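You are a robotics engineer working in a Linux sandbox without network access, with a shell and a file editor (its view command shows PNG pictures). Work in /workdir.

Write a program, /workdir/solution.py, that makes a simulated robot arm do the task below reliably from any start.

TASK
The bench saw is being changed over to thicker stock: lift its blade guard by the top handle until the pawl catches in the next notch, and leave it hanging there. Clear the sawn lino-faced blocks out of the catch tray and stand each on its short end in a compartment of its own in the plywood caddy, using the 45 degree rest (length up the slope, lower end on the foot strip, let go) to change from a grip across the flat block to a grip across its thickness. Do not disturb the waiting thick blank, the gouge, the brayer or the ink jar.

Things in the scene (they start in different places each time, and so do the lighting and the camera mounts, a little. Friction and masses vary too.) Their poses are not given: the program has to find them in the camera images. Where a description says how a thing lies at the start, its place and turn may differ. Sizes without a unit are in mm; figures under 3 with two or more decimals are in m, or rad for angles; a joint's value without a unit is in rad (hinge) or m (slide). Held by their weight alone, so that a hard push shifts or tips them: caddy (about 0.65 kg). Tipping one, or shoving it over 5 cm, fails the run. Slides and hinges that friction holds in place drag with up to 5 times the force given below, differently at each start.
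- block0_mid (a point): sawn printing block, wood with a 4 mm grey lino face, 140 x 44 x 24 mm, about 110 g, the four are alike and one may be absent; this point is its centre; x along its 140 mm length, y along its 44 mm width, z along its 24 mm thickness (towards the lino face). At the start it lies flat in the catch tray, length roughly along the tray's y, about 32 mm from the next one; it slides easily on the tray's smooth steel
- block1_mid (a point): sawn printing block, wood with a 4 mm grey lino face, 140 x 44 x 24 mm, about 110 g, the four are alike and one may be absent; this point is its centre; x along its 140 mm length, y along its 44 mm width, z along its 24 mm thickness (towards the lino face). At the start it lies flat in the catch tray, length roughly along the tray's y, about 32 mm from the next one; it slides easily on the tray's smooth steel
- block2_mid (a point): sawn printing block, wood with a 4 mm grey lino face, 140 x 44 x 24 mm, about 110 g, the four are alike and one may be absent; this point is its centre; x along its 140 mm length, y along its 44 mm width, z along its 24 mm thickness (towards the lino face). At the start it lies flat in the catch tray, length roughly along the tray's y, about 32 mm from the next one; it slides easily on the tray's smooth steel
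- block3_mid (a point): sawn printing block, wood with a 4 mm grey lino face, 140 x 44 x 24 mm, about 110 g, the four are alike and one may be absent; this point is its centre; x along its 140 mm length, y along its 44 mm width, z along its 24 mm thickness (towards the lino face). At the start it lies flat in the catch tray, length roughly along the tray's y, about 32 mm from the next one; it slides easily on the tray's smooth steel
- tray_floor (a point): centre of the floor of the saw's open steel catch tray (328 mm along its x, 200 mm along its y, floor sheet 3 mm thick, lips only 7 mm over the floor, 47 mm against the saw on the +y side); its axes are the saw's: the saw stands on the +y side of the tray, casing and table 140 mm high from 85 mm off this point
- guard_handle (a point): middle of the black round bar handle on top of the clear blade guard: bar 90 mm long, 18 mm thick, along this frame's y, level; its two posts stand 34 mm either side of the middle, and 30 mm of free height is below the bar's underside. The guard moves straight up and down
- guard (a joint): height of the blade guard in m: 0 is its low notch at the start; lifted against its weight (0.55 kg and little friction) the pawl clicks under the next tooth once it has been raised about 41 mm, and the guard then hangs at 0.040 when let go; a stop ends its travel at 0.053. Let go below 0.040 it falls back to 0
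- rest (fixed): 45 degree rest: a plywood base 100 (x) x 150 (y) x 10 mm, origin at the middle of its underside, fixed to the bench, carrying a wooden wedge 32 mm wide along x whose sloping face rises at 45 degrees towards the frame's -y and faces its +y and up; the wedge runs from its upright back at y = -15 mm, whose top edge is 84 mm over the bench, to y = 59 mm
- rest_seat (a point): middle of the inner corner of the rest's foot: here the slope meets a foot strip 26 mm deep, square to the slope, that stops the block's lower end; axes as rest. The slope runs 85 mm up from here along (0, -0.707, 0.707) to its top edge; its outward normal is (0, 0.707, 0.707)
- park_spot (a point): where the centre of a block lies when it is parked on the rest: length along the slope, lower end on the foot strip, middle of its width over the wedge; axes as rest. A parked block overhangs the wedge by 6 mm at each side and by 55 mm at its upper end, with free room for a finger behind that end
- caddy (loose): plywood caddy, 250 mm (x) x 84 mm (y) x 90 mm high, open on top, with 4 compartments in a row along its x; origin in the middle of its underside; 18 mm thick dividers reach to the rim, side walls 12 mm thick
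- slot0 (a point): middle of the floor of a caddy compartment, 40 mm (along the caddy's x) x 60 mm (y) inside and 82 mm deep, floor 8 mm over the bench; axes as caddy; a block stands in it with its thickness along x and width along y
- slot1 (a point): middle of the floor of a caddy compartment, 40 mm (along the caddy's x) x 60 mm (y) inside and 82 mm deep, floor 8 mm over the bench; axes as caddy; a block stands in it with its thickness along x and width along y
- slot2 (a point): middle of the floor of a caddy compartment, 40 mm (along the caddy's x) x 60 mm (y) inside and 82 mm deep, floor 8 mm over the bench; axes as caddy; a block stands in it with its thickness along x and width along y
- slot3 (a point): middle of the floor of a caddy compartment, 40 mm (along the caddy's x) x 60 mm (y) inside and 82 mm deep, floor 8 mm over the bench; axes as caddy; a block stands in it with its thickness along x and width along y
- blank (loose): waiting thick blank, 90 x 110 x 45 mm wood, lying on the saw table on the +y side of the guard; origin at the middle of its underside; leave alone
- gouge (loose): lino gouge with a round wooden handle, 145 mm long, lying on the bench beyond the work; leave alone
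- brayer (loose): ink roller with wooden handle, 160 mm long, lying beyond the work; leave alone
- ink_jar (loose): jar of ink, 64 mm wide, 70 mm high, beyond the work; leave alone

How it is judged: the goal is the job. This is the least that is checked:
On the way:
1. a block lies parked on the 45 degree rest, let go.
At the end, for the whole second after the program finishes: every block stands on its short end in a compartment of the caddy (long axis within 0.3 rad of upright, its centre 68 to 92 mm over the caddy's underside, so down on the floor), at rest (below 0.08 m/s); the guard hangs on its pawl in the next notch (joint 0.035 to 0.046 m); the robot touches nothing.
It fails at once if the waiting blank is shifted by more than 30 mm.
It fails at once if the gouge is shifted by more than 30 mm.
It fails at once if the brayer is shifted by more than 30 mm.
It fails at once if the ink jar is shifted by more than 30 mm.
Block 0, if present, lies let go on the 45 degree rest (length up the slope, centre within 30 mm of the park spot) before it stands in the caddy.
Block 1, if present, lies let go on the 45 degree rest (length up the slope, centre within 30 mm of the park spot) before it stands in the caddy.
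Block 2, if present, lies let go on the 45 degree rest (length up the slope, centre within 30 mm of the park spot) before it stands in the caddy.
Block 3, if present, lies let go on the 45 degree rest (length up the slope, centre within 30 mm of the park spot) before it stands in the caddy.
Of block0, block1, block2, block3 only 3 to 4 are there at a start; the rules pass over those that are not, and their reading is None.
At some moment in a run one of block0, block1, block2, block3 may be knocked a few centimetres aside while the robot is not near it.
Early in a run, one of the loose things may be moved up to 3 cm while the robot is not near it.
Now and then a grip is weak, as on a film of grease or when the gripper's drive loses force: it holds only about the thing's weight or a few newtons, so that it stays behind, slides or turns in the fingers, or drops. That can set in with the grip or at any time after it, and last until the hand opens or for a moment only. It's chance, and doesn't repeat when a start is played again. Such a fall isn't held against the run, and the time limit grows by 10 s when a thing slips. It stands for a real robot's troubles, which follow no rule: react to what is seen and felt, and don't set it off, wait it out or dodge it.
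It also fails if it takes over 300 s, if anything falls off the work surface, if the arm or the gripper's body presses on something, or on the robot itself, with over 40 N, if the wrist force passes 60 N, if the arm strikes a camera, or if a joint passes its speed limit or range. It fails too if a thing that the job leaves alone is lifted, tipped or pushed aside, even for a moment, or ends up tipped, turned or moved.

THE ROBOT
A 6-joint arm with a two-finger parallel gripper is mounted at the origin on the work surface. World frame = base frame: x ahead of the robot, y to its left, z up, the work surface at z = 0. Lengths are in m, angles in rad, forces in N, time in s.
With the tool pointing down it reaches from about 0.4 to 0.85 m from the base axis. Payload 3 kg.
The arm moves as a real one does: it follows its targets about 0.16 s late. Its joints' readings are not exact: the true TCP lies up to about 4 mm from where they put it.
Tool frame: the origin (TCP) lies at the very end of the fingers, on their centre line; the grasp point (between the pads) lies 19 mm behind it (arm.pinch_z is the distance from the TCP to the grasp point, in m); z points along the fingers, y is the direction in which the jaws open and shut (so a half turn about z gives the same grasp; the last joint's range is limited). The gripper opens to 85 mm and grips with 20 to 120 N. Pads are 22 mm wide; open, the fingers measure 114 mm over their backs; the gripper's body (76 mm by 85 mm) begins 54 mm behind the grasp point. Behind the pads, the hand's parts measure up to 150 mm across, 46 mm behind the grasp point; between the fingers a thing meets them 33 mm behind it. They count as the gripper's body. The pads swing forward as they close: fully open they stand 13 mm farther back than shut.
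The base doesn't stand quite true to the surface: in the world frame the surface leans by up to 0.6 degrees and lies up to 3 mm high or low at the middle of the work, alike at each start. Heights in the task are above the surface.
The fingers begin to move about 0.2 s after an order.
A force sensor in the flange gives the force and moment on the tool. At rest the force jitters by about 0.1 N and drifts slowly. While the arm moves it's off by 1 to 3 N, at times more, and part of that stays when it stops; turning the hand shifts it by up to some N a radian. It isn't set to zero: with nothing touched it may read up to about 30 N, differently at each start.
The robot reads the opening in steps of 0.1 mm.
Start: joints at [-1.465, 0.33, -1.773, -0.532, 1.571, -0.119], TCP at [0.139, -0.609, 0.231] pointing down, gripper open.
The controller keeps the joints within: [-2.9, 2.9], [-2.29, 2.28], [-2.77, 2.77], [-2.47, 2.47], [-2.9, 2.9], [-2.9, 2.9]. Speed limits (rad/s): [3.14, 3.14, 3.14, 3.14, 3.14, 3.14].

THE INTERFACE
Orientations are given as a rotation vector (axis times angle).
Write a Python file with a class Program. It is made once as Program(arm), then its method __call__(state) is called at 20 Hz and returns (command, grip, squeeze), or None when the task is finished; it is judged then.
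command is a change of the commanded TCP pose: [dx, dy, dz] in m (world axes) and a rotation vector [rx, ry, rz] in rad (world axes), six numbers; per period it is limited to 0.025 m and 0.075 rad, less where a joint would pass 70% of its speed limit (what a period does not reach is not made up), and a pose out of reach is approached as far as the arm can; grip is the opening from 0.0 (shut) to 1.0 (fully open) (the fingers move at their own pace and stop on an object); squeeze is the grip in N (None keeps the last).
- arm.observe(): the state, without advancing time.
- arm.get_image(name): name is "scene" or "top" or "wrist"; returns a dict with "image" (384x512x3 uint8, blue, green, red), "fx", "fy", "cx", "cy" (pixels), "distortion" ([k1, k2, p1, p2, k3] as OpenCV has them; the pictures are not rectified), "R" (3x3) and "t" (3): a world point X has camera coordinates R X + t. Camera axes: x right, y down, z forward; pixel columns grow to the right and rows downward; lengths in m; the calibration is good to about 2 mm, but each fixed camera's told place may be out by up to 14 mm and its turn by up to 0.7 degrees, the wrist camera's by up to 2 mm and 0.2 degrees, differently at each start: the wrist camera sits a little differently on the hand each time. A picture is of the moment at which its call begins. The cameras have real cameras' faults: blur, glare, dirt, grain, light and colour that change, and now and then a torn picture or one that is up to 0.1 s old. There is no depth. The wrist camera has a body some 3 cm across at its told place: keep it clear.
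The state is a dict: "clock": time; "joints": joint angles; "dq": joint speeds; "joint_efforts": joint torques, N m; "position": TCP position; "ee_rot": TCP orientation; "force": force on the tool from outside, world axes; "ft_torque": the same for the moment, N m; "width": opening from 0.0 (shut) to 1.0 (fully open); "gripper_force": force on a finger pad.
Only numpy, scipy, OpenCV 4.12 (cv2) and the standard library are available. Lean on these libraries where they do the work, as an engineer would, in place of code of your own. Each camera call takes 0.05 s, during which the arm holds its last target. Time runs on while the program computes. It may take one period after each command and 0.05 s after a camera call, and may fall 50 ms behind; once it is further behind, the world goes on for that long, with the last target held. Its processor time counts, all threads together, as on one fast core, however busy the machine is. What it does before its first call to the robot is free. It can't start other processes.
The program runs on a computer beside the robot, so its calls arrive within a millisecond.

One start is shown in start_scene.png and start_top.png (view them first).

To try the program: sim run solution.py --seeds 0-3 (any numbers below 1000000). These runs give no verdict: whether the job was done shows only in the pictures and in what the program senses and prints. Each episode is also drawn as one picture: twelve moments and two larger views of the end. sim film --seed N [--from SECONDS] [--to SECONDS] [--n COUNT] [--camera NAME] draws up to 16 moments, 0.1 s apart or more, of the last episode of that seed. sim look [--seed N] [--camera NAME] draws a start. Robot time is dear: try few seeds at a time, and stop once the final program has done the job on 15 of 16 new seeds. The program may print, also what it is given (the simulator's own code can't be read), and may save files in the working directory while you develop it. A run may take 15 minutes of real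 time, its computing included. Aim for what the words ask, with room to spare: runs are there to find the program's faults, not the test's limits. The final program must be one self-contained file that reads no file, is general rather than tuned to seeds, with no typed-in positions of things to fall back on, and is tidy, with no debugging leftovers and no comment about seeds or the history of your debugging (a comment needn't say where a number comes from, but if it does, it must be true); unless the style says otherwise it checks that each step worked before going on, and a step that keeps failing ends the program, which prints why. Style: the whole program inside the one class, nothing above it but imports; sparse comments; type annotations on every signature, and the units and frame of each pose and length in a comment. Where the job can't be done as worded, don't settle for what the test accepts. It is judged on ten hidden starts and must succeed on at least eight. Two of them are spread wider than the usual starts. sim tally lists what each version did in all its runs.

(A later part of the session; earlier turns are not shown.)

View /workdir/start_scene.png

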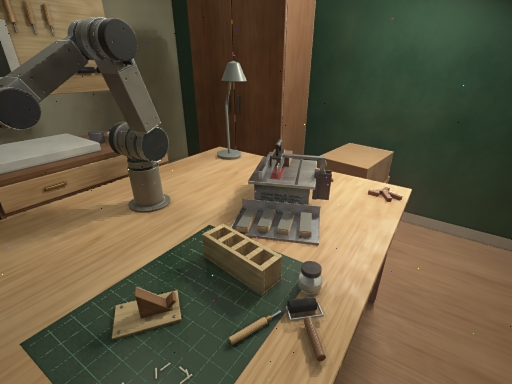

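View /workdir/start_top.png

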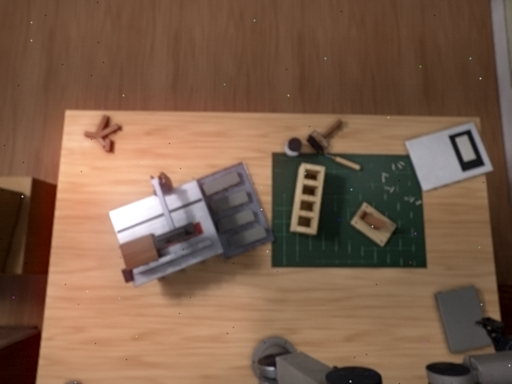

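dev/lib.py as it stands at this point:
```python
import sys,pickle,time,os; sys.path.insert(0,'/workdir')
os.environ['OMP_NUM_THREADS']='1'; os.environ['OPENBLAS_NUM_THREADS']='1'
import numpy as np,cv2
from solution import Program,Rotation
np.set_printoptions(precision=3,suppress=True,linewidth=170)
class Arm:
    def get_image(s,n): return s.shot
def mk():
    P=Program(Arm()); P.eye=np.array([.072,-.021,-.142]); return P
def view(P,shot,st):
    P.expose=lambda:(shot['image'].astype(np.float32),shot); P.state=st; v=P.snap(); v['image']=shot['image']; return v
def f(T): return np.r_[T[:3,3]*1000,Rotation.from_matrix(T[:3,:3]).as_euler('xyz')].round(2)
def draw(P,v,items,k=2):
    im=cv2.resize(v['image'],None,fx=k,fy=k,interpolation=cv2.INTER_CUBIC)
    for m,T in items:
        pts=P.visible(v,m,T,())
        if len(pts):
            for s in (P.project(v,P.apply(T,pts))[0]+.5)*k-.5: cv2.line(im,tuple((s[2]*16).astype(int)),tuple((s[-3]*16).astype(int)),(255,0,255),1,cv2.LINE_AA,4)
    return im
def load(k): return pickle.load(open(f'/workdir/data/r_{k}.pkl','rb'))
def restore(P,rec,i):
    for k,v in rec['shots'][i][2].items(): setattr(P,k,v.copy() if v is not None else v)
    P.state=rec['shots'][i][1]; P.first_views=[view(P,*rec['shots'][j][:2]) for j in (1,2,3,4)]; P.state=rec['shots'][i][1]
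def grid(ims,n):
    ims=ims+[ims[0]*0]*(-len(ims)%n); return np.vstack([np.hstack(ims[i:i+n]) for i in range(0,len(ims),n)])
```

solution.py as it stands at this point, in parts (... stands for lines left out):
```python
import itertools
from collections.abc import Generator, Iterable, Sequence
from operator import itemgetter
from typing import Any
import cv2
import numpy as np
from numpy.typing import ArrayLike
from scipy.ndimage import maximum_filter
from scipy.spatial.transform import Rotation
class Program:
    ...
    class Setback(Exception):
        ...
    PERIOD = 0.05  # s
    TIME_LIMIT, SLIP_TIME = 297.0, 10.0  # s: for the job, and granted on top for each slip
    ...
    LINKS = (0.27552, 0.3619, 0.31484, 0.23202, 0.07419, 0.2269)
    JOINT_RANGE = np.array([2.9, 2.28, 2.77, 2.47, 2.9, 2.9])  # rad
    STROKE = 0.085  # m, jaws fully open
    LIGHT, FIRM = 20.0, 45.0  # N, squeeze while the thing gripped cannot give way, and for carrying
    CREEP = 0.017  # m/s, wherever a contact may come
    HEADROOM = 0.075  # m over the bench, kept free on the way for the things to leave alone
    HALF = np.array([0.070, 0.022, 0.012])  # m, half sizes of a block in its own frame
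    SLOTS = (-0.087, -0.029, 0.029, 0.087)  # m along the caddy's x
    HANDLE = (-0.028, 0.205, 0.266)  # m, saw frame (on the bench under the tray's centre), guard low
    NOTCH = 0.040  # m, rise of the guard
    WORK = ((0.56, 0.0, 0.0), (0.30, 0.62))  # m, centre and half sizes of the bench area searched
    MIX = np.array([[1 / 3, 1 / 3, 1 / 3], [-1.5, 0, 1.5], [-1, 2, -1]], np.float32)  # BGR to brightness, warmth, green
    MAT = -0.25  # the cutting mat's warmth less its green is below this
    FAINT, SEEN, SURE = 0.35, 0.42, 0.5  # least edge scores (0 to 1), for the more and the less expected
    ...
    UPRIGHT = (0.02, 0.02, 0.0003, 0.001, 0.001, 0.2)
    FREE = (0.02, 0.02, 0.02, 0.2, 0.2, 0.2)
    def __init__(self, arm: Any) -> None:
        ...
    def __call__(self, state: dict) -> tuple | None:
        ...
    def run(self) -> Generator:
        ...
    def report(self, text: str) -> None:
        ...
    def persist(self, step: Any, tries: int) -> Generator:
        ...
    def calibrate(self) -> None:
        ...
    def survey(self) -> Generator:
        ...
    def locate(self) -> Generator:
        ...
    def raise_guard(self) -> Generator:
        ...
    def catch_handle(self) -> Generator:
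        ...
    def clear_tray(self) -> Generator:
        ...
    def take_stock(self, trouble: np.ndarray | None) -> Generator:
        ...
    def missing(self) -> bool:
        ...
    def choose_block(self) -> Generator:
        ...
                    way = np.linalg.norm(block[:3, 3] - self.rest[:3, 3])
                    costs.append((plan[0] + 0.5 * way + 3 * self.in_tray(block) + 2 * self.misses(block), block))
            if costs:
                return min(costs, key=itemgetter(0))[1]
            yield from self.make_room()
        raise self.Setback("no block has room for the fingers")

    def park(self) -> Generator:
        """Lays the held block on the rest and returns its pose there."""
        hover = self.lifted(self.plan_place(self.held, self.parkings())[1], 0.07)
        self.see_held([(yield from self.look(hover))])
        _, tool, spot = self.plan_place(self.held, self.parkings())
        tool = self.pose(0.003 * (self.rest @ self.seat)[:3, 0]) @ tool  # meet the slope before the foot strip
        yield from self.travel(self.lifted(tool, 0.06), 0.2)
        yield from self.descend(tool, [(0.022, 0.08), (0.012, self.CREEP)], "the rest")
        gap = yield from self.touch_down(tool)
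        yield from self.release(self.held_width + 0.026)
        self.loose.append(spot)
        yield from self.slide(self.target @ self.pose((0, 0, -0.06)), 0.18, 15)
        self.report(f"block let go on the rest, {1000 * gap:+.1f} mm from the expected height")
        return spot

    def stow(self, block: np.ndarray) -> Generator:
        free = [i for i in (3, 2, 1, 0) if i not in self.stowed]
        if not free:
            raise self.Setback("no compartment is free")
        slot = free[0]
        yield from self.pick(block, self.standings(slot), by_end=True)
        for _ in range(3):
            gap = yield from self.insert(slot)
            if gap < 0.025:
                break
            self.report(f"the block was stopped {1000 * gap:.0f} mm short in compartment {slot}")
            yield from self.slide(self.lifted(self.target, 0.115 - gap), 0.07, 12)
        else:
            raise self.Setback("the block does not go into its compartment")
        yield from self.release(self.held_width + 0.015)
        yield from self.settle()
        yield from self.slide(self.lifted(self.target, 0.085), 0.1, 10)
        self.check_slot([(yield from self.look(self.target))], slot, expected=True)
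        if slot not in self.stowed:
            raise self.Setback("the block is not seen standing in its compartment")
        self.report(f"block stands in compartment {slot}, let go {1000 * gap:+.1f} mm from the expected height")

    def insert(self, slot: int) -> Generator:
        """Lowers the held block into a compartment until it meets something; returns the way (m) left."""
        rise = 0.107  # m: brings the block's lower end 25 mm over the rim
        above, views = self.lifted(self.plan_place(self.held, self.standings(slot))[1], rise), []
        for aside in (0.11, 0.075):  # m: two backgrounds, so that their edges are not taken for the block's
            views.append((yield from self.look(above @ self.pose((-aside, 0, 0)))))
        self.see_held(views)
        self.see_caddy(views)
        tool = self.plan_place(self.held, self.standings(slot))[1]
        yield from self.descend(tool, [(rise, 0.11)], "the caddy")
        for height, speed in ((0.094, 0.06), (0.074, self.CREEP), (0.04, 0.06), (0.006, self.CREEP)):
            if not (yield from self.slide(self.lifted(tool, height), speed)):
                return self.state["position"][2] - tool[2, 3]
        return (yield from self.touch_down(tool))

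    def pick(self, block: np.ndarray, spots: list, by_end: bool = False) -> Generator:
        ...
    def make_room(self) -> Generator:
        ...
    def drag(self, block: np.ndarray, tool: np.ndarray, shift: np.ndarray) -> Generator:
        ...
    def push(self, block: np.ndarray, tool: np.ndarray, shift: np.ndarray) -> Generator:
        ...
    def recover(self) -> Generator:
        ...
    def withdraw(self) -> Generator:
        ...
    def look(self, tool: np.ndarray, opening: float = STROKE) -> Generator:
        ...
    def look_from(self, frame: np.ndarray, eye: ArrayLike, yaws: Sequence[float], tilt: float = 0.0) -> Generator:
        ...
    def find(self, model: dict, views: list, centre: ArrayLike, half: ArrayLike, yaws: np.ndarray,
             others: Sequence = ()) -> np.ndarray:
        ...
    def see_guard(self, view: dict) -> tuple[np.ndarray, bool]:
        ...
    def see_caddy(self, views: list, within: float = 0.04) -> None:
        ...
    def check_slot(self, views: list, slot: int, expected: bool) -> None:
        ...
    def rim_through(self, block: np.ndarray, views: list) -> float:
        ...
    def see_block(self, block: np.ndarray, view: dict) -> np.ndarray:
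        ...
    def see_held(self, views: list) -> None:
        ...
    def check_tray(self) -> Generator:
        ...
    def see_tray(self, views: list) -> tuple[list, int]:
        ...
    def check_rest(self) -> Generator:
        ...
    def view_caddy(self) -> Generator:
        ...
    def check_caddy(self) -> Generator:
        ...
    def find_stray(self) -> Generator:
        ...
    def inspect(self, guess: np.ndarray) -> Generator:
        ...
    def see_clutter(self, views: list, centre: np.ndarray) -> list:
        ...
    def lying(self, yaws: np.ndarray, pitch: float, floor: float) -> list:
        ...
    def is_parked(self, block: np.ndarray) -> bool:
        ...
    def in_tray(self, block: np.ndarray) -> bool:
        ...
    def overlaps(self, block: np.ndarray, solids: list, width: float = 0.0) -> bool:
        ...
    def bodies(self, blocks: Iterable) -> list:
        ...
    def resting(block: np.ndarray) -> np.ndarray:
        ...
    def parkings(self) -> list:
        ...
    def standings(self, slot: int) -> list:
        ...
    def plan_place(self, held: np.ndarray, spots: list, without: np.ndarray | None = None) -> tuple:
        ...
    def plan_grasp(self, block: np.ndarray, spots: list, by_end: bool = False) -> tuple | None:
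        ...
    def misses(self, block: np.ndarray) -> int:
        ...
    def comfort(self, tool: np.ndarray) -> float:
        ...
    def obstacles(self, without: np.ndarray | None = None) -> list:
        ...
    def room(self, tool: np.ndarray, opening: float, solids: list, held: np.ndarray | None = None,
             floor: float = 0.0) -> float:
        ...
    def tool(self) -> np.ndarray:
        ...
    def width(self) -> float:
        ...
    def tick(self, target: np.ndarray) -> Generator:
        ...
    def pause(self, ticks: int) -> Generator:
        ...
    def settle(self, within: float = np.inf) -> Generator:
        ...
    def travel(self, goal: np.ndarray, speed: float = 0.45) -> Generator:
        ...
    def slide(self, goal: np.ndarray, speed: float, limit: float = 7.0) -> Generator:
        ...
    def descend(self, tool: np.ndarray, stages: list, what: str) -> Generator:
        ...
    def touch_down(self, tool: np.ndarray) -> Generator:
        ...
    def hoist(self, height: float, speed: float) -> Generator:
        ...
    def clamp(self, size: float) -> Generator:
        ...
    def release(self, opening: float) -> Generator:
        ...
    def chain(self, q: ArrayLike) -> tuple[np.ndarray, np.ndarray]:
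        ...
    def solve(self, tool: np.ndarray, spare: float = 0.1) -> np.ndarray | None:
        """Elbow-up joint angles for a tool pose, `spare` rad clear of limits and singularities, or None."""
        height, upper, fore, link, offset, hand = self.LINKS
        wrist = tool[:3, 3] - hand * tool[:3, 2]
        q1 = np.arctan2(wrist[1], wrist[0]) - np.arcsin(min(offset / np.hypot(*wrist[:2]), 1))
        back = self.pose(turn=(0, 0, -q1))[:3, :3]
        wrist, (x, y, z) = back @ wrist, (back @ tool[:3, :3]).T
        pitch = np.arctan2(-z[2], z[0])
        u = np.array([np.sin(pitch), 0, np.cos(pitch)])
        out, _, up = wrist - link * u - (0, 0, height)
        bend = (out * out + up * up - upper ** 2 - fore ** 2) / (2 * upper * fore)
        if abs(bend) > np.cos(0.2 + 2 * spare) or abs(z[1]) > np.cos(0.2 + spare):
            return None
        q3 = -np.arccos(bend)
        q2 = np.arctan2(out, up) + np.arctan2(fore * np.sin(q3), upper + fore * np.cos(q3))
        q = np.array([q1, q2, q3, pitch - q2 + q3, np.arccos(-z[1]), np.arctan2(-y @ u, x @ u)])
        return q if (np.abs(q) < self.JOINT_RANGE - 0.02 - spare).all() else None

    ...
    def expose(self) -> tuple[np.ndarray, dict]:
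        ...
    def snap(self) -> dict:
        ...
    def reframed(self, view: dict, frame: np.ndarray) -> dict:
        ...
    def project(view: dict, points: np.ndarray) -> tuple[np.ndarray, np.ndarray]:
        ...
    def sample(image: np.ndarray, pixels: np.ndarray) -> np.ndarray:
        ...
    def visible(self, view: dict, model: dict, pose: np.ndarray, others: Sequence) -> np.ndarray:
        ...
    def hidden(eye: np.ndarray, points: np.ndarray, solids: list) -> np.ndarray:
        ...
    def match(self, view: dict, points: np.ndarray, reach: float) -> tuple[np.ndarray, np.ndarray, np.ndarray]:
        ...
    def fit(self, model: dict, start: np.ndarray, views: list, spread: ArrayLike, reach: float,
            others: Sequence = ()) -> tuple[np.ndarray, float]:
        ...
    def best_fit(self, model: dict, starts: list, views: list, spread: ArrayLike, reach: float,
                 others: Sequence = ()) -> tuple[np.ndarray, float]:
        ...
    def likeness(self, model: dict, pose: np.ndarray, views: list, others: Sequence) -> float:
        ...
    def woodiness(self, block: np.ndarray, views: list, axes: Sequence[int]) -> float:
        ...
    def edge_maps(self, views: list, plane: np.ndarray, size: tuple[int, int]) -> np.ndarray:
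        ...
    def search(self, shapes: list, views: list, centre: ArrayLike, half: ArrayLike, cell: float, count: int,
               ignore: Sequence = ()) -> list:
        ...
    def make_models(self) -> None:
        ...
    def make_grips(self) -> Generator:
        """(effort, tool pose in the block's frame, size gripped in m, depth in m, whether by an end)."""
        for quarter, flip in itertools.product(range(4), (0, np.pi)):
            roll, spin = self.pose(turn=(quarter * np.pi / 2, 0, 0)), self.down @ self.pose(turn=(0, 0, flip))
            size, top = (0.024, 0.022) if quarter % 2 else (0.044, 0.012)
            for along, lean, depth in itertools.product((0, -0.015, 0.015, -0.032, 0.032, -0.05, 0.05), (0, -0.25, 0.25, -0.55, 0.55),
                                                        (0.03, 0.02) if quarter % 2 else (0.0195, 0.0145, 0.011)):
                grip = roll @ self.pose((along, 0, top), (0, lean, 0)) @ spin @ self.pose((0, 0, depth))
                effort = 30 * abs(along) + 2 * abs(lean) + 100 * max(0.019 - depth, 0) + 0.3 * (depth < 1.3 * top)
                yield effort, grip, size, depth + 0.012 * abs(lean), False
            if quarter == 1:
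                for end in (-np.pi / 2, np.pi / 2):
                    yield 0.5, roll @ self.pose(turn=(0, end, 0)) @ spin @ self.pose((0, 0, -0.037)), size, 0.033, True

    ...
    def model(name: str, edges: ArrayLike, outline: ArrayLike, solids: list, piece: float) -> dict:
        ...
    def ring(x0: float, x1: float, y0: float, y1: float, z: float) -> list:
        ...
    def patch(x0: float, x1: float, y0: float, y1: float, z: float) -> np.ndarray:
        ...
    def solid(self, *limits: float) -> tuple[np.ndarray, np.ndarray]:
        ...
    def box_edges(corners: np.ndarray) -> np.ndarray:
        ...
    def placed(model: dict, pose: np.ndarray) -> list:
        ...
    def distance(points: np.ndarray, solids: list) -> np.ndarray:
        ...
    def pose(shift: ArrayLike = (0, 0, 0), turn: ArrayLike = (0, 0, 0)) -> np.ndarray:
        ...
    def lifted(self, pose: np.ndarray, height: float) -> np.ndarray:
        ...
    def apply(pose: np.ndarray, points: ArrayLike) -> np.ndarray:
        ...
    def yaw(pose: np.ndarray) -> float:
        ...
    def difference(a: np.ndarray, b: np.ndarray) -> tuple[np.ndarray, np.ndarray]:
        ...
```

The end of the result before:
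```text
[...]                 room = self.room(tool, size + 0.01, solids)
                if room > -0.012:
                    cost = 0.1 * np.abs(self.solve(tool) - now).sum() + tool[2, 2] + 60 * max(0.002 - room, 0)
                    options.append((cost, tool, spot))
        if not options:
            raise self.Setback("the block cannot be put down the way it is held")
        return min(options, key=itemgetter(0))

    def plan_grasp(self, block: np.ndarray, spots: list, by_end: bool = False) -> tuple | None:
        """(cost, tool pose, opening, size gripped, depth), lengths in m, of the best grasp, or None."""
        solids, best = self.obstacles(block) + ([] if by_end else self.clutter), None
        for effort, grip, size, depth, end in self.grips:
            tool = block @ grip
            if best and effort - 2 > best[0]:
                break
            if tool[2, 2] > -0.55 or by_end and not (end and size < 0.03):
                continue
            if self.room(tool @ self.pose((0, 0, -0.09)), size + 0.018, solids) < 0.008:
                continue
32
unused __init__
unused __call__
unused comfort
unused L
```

```bash
cd /workdir && cat > dev/kinsim.py <<'E'
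from lib import *
from multiprocessing import Pool
import io,contextlib
class K(Program):
    def snap(s): return None
    def calibrate(s): s.eye=np.array([.072,-.021,-.142])
    def locate(s):
        yield from s.survey(); s.saw,s.rest,s.caddy=s.L; s.first_views=[1]
    def see_guard(s,v): s.g+=1; return s.saw@s.pose(s.HANDLE), s.g>1
    def catch_handle(s): yield from s.pause(1); return s.state['position'][2]
    def see_caddy(s,*a): pass
    def see_held(s,v): pass
    def see_block(s,b,v): return b
    def see_tray(s,v): return list(s.T),0
    def check_slot(s,v,slot,expected):
        if expected: s.stowed[slot]=s.standings(slot)[0]
    def check_rest(s): yield from s.pause(1)
    def clamp(s,size):
        s.opening=size; yield from s.pause(12); s.T=[b for b in s.T if np.linalg.norm(b[:3,3]-s.target[:3,3])>.06]
    def touch_down(s,tool): yield from s.slide(tool,.015); return 0
def one(n):
    r=np.random.default_rng(n); P=K(None); u=r.uniform; p=lambda x,y,a:P.pose((x,y,0),(0,0,a))
    while True:
        saw=p(u(.43,.69),u(-.02,.29),u(-.75,.8))
        if r.random()<.5: rest=p(u(.44,.58),u(-.18,-.11),u(-.85,-.42)); cad=p(u(.35,.58),u(-.47,-.29),u(-.42,.02))
        else: rest=p(u(.44,.56),u(-.43,-.35),u(-.85,-.42)); cad=p(u(.46,.64),u(-.27,0),u(-.42,.02))
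        S=[(saw@a,h) for a,h in P.saw_solids]; R=P.placed(P.rest_model,rest)
        cp=P.apply(cad,P.caddy_model['points'][:,3]); rp=P.apply(rest,P.rest_model['points'][:,3])
        if P.distance(cp,S).min()>.03 and P.distance(cp,R).min()>.025 and P.distance(rp,S).min()>.03: break
    P.L=saw,rest,cad; P.g=0; P.T=[saw@P.pose((x+u(-.004,.004),u(-.02,.02),.015),(0,0,np.pi/2+u(-.06,.06))) for x in (-.114,-.038,.038,.114)]
    q=np.array([-1.465,.33,-1.773,-.532,1.571,-.119]); t=0; buf=io.StringIO(); T=P.chain(q)[0]; vmax=0
    with contextlib.redirect_stdout(buf):
        while True:
            st=dict(clock=t,joints=q,dq=np.zeros(6),position=T[:3,3].copy(),ee_rot=Rotation.from_matrix(T[:3,:3]).as_rotvec(),force=np.zeros(3),width=P.opening/.085,gripper_force=40)
            try:
                if P(st) is None: break
            except Exception as e: print('EXC',repr(e)); break
            T=P.target; q2=P.solve(T,-.015); t+=.05
            if q2 is None: print('UNREACH'); break
            vmax=max(vmax,np.abs(q2-q).max()/.05); q=q2
    L=buf.getvalue().splitlines(); bad=[l for l in L if not any(w in l for w in ('let go','hangs','done'))]
    return n,[f(a)[[0,1,5]].round(2).tolist() for a in P.L],round(t),round(vmax,1),L[-1][10:40],bad[:1]
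if __name__=='__main__':
    R=Pool(4).map(one,range(int(sys.argv[1])),1)
    for x in R:
        if x[-1]: print(*x)
    print(sum('done' in x[4] for x in R),len(R),'vmax',max(x[3] for x in R))
E
time python3 dev/kinsim.py 120
```

```text
6 [[443.45, 243.56, -0.74], [539.24, -367.18, -0.83], [497.34, -40.54, -0.23]] 21 0.9 giving up: 6 setbacks in a row ['  13.7 s  there is no place to look from']
11 [[463.43, 134.78, 0.18], [460.71, -115.03, -0.82], [379.85, -299.3, -0.15]] 33 1.5 giving up: 6 setbacks in a row ['  26.3 s  the block has no room for the fingers']
29 [[443.01, 136.96, 0.05], [458.09, -178.55, -0.68], [437.45, -465.78, -0.32]] 119 1.4 giving up: 6 setbacks in a row [' 101.8 s  no block has room for the fingers, and none can be shifted']
41 [[678.08, 218.06, -0.55], [541.89, -402.02, -0.63], [568.45, -178.51, -0.15]] 11 1.1 giving up: raise_guard failed  ['   4.8 s  [0.76 0.41 0.34] is out of reach']
55 [[646.39, 249.9, -0.41], [508.98, -127.27, -0.55], [567.83, -457.8, -0.2]] 11 1.1 giving up: raise_guard failed  ['   4.8 s  [0.7  0.45 0.34] is out of reach']
64 [[675.31, 142.24, -0.65], [560.18, -174.08, -0.43], [493.84, -442.9, -0.41]] 11 1.1 giving up: raise_guard failed  ['   4.8 s  [0.78 0.32 0.34] is out of reach']
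65 [[442.32, 140.65, -0.17], [571.84, -138.38, -0.73], [359.92, -444.04, -0.42]] 119 1.6 giving up: 6 setbacks in a row [' 101.6 s  no block has room for the fingers, and none can be shifted']
66 [[670.17, 194.77, -0.64], [496.7, -362.08, -0.81], [538.75, -145.79, -0.02]] 11 1.1 giving up: raise_guard failed  ['   4.8 s  [0.77 0.38 0.34] is out of reach']
70 [[528.99, 204.38, -0.25], [528.84, -393.34, -0.76], [460.52, -58.25, -0.32]] 117 1.3 giving up: 6 setbacks in a row [' 109.6 s  the block has no room for the fingers']
82 [[689.39, 244.98, -0.41], [489.03, -354.87, -0.75], [514.96, -12.91, -0.36]] 11 1.1 giving up: raise_guard failed  ['   4.8 s  [0.75 0.44 0.34] is out of reach']
85 [[441.52, 126.25, -0.03], [563.24, -124.48, -0.75], [502.64, -438.0, -0.19]] 118 1.5 giving up: 6 setbacks in a row [' 100.7 s  no block has room for the fingers, and none can be shifted']
93 [[686.23, 148.39, -0.04], [532.84, -176.03, -0.43], [451.31, -332.44, -0.41]] 89 1.2 giving up: 6 setbacks in a row ['  81.1 s  the block has no room for the fingers']
98 [[675.35, 243.91, -0.64], [452.15, -155.51, -0.73], [360.54, -417.72, -0.25]] 11 1.1 giving up: raise_guard failed  ['   4.8 s  [0.77 0.43 0.34] is out of reach']
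102 [[471.6, 161.64, 0.53], [535.89, -147.53, -0.47], [479.92, -291.23, -0.31]] 115 1.7 giving up: 6 setbacks in a row [' 107.7 s  the block has no room for the fingers']
103 [[555.17, 209.39, -0.07], [477.14, -421.06, -0.74], [470.06, -21.03, -0.13]] 118 1.3 giving up: 6 setbacks in a row [' 110.1 s  the block has no room for the fingers']
105 [[595.93, 287.35, -0.6], [487.57, -413.52, -0.47], [557.29, -104.7, -0.29]] 11 1.1 giving up: raise_guard failed  ['   4.8 s  [0.69 0.47 0.34] is out of reach']
111 [[469.95, 32.48, 0.03], [532.11, -421.26, -0.51], [634.37, -203.32, -0.33]] 115 1.7 giving up: 6 setbacks in a row ['  97.8 s  no block has room for the fingers, and none can be shifted']
118 [[671.98, 270.64, -0.32], [514.25, -177.43, -0.56], [563.47, -391.21, -0.03]] 11 1.1 giving up: raise_guard failed  ['   4.8 s  [0.71 0.47 0.34] is out of reach']
102 120 vmax 1.8

real	1m56.041s
user	7m12.186s
sys	0m0.151s
```

```bash
cd /workdir && cat > dev/t26.py <<'E'
from kinsim import *
import kinsim
pg=Program.plan_grasp
def dbg(s,block,spots,by_end=False):
    r=pg(s,block,spots,by_end)
    if r is None and by_end and not getattr(s,'said',0):
        s.said=1; sol=s.obstacles(block); print('stowed',list(s.stowed),file=sys.stderr)
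        for e,g,size,depth,end in s.grips:
            t=block@g
            if end and size<.03 and t[2,2]<-.55:
                q=s.solve(t,-.02)
                print('  grasp q',q,'room',[round(s.room(t@s.pose((0,0,-d)),.05,sol),3) for d in (0,.04,.09)],file=sys.stderr)
                for sp in spots:
                    T=sp@g
                    if T[2,2]<-.35: print('     place',s.solve(T,-.02),round(s.room(T,.034,sol),3),s.solve(s.lifted(T,.11),-.02),file=sys.stderr)
    return r
K.plan_grasp=dbg
for n in map(int,sys.argv[1:]): print(one(n))
E
cd dev && python3 t26.py 11 70 93 102
```

```text
(11, [[463.43, 134.78, 0.18], [460.71, -115.03, -0.82], [379.85, -299.3, -0.15]], 33, np.float64(1.5), 'giving up: 6 setbacks in a row', ['  26.3 s  the block has no room for the fingers'])
(70, [[528.99, 204.38, -0.25], [528.84, -393.34, -0.76], [460.52, -58.25, -0.32]], 117, np.float64(1.3), 'giving up: 6 setbacks in a row', [' 109.6 s  the block has no room for the fingers'])
(93, [[686.23, 148.39, -0.04], [532.84, -176.03, -0.43], [451.31, -332.44, -0.41]], 89, np.float64(1.2), 'giving up: 6 setbacks in a row', ['  81.1 s  the block has no room for the fingers'])
(102, [[471.6, 161.64, 0.53], [535.89, -147.53, -0.47], [479.92, -291.23, -0.31]], 115, np.float64(1.7), 'giving up: 6 setbacks in a row', [' 107.7 s  the block has no room for the fingers'])
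stowed []
  grasp q [-0.816  0.564 -2.663 -1.66   2.356  0.006] room [-1.0, -1.0, 0.079]
     place [-0.723  0.429 -2.13  -0.988  1.571  0.994] 0.026 [-0.723  0.181 -1.997 -0.607  1.571  0.994]
     place [-0.723  0.429 -2.13  -0.988  1.571 -2.147] 0.026 [-0.723  0.181 -1.997 -0.607  1.571 -2.147]
  grasp q None room [-1.0, -1.0, -1.0]
     place [-0.723  0.429 -2.13  -0.988  1.571 -2.147] 0.026 [-0.723  0.181 -1.997 -0.607  1.571 -2.147]
     place [-0.723  0.429 -2.13  -0.988  1.571  0.994] 0.026 [-0.723  0.181 -1.997 -0.607  1.571  0.994]
stowed [3, 2, 1]
  grasp q [-1.029  0.661 -1.743 -0.575  2.321 -0.371] room [0.035, 0.074, 0.124]
     place [-0.279  0.078 -2.701 -1.209  1.571  1.609] -1.0 [-0.279 -0.37  -2.477 -0.537  1.571  1.609]
     place [-0.279  0.078 -2.701 -1.209  1.571 -1.532] -1.0 [-0.279 -0.37  -2.477 -0.537  1.571 -1.532]
  grasp q [-1.029  0.661 -1.743 -0.575  2.321  2.771] room [0.035, 0.074, 0.124]
     place [-0.279  0.078 -2.701 -1.209  1.571 -1.532] -1.0 [-0.279 -0.37  -2.477 -0.537  1.571 -1.532]
     place [-0.279  0.078 -2.701 -1.209  1.571  1.609] -1.0 [-0.279 -0.37  -2.477 -0.537  1.571  1.609]
stowed [3, 2]
  grasp q [-0.773  0.467 -2.057 -0.63   2.3   -0.465] room [0.013, -0.001, 0.018]
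     place [-0.787  0.377 -2.225 -1.031  1.571  1.189] 0.011 [-0.787  0.109 -2.084 -0.622  1.571  1.189]
     place [-0.787  0.377 -2.225 -1.031  1.571 -1.952] 0.011 [-0.787  0.109 -2.084 -0.622  1.571 -1.952]
  grasp q [-0.773  0.467 -2.057 -0.63   2.3    2.676] room [0.013, -0.001, 0.018]
     place [-0.787  0.377 -2.225 -1.031  1.571 -1.952] 0.011 [-0.787  0.109 -2.084 -0.622  1.571 -1.952]
     place [-0.787  0.377 -2.225 -1.031  1.571  1.189] 0.011 [-0.787  0.109 -2.084 -0.622  1.571  1.189]
stowed [3, 2, 1]
  grasp q [-0.735  0.462 -2.149 -0.78   2.321 -0.371] room [-0.006, -0.006, 0.012]
     place [-0.744  0.277 -2.403 -1.108  1.571  1.141] 0.011 [-0.744 -0.042 -2.242 -0.629  1.571  1.141]
     place [-0.744  0.277 -2.403 -1.108  1.571 -2.001] 0.011 [-0.744 -0.042 -2.242 -0.629  1.571 -2.001]
  grasp q [-0.735  0.462 -2.149 -0.78   2.321  2.77 ] room [-0.006, -0.006, 0.012]
     place [-0.744  0.277 -2.403 -1.108  1.571 -2.001] 0.011 [-0.744 -0.042 -2.242 -0.629  1.571 -2.001]
     place [-0.744  0.277 -2.403 -1.108  1.571  1.141] 0.011 [-0.744 -0.042 -2.242 -0.629  1.571  1.141]
```

```bash
cd /workdir && python3 - <<'E'
s=open('solution.py').read()
s=s.replace("self.JOINT_RANGE - 0.02 - spare).all()","self.JOINT_RANGE - 0.02 - 0.3 * spare).all()")
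s=s.replace('"""Elbow-up joint angles for a tool pose, `spare` rad clear of limits and singularities, or None."""','"""Elbow-up joint angles for a tool pose, or None; `spare` (rad) keeps off limits and singularities."""')
old=s[s.index("        free = [i for i in (3, 2, 1, 0)"):s.index("        yield from self.pick(block, self.standings(slot)")]
s=s.replace(old,"        slot = self.choose_slot(block)\n")
s=s.replace('''    def park(self)''','''    def choose_slot(self, block: np.ndarray) -> int:
        """The free compartment in which a block will be least in the way of the hand at the rest."""
        free = [i for i in (3, 2, 1, 0) if i not in self.stowed]
        if not free:
            raise self.Setback("no compartment is free")
        up_slope = (self.rest @ self.seat)[:3, 0]
        hand = block[:3, 3] + np.outer((0.1, 0.15, 0.2), up_slope)  # m, world
        gaps = [self.distance(hand, self.bodies(self.standings(i)[:1])).min() for i in free]
        return free[np.argmax(np.minimum(gaps, 0.11))]

    def park(self)''')
s=s.replace('''                for end in (-np.pi / 2, np.pi / 2):
                    yield 0.5, roll @ self.pose(turn=(0, end, 0)) @ spin @ self.pose((0, 0, -0.037)), size, 0.033, True
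''','''                for end, lean in itertools.product((-np.pi / 2, np.pi / 2), (0, -0.3, 0.3)):
                    pads = roll @ self.pose(turn=(0, end, 0)) @ spin @ self.pose((0, 0, -0.052), (0, lean, 0))
                    yield 0.5 + 3 * abs(lean), pads @ self.pose((0, 0, 0.015)), size, 0.033 + 0.02 * abs(lean), True
''')
s=s.replace('''            views.append((yield from self.look(above @ self.pose((-aside, 0, 0)))))
''','''            views.append((yield from self.look(self.pose((*-aside * above[:2, 0], 0)) @ above)))
''')
open('solution.py','w').write(s)
E
time python3 dev/kinsim.py 120 | grep -v "out of reach"
```

```text
29 [[443.01, 136.96, 0.05], [458.09, -178.55, -0.68], [437.45, -465.78, -0.32]] 119 1.4 giving up: 6 setbacks in a row [' 102.1 s  no block has room for the fingers, and none can be shifted']
85 [[441.52, 126.25, -0.03], [563.24, -124.48, -0.75], [502.64, -438.0, -0.19]] 118 1.5 giving up: 6 setbacks in a row [' 100.7 s  no block has room for the fingers, and none can be shifted']
111 [[469.95, 32.48, 0.03], [532.11, -421.26, -0.51], [634.37, -203.32, -0.33]] 115 1.7 giving up: 6 setbacks in a row ['  97.8 s  no block has room for the fingers, and none can be shifted']
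109 120 vmax 1.8

real	1m37.595s
user	6m15.320s
sys	0m0.227s
```

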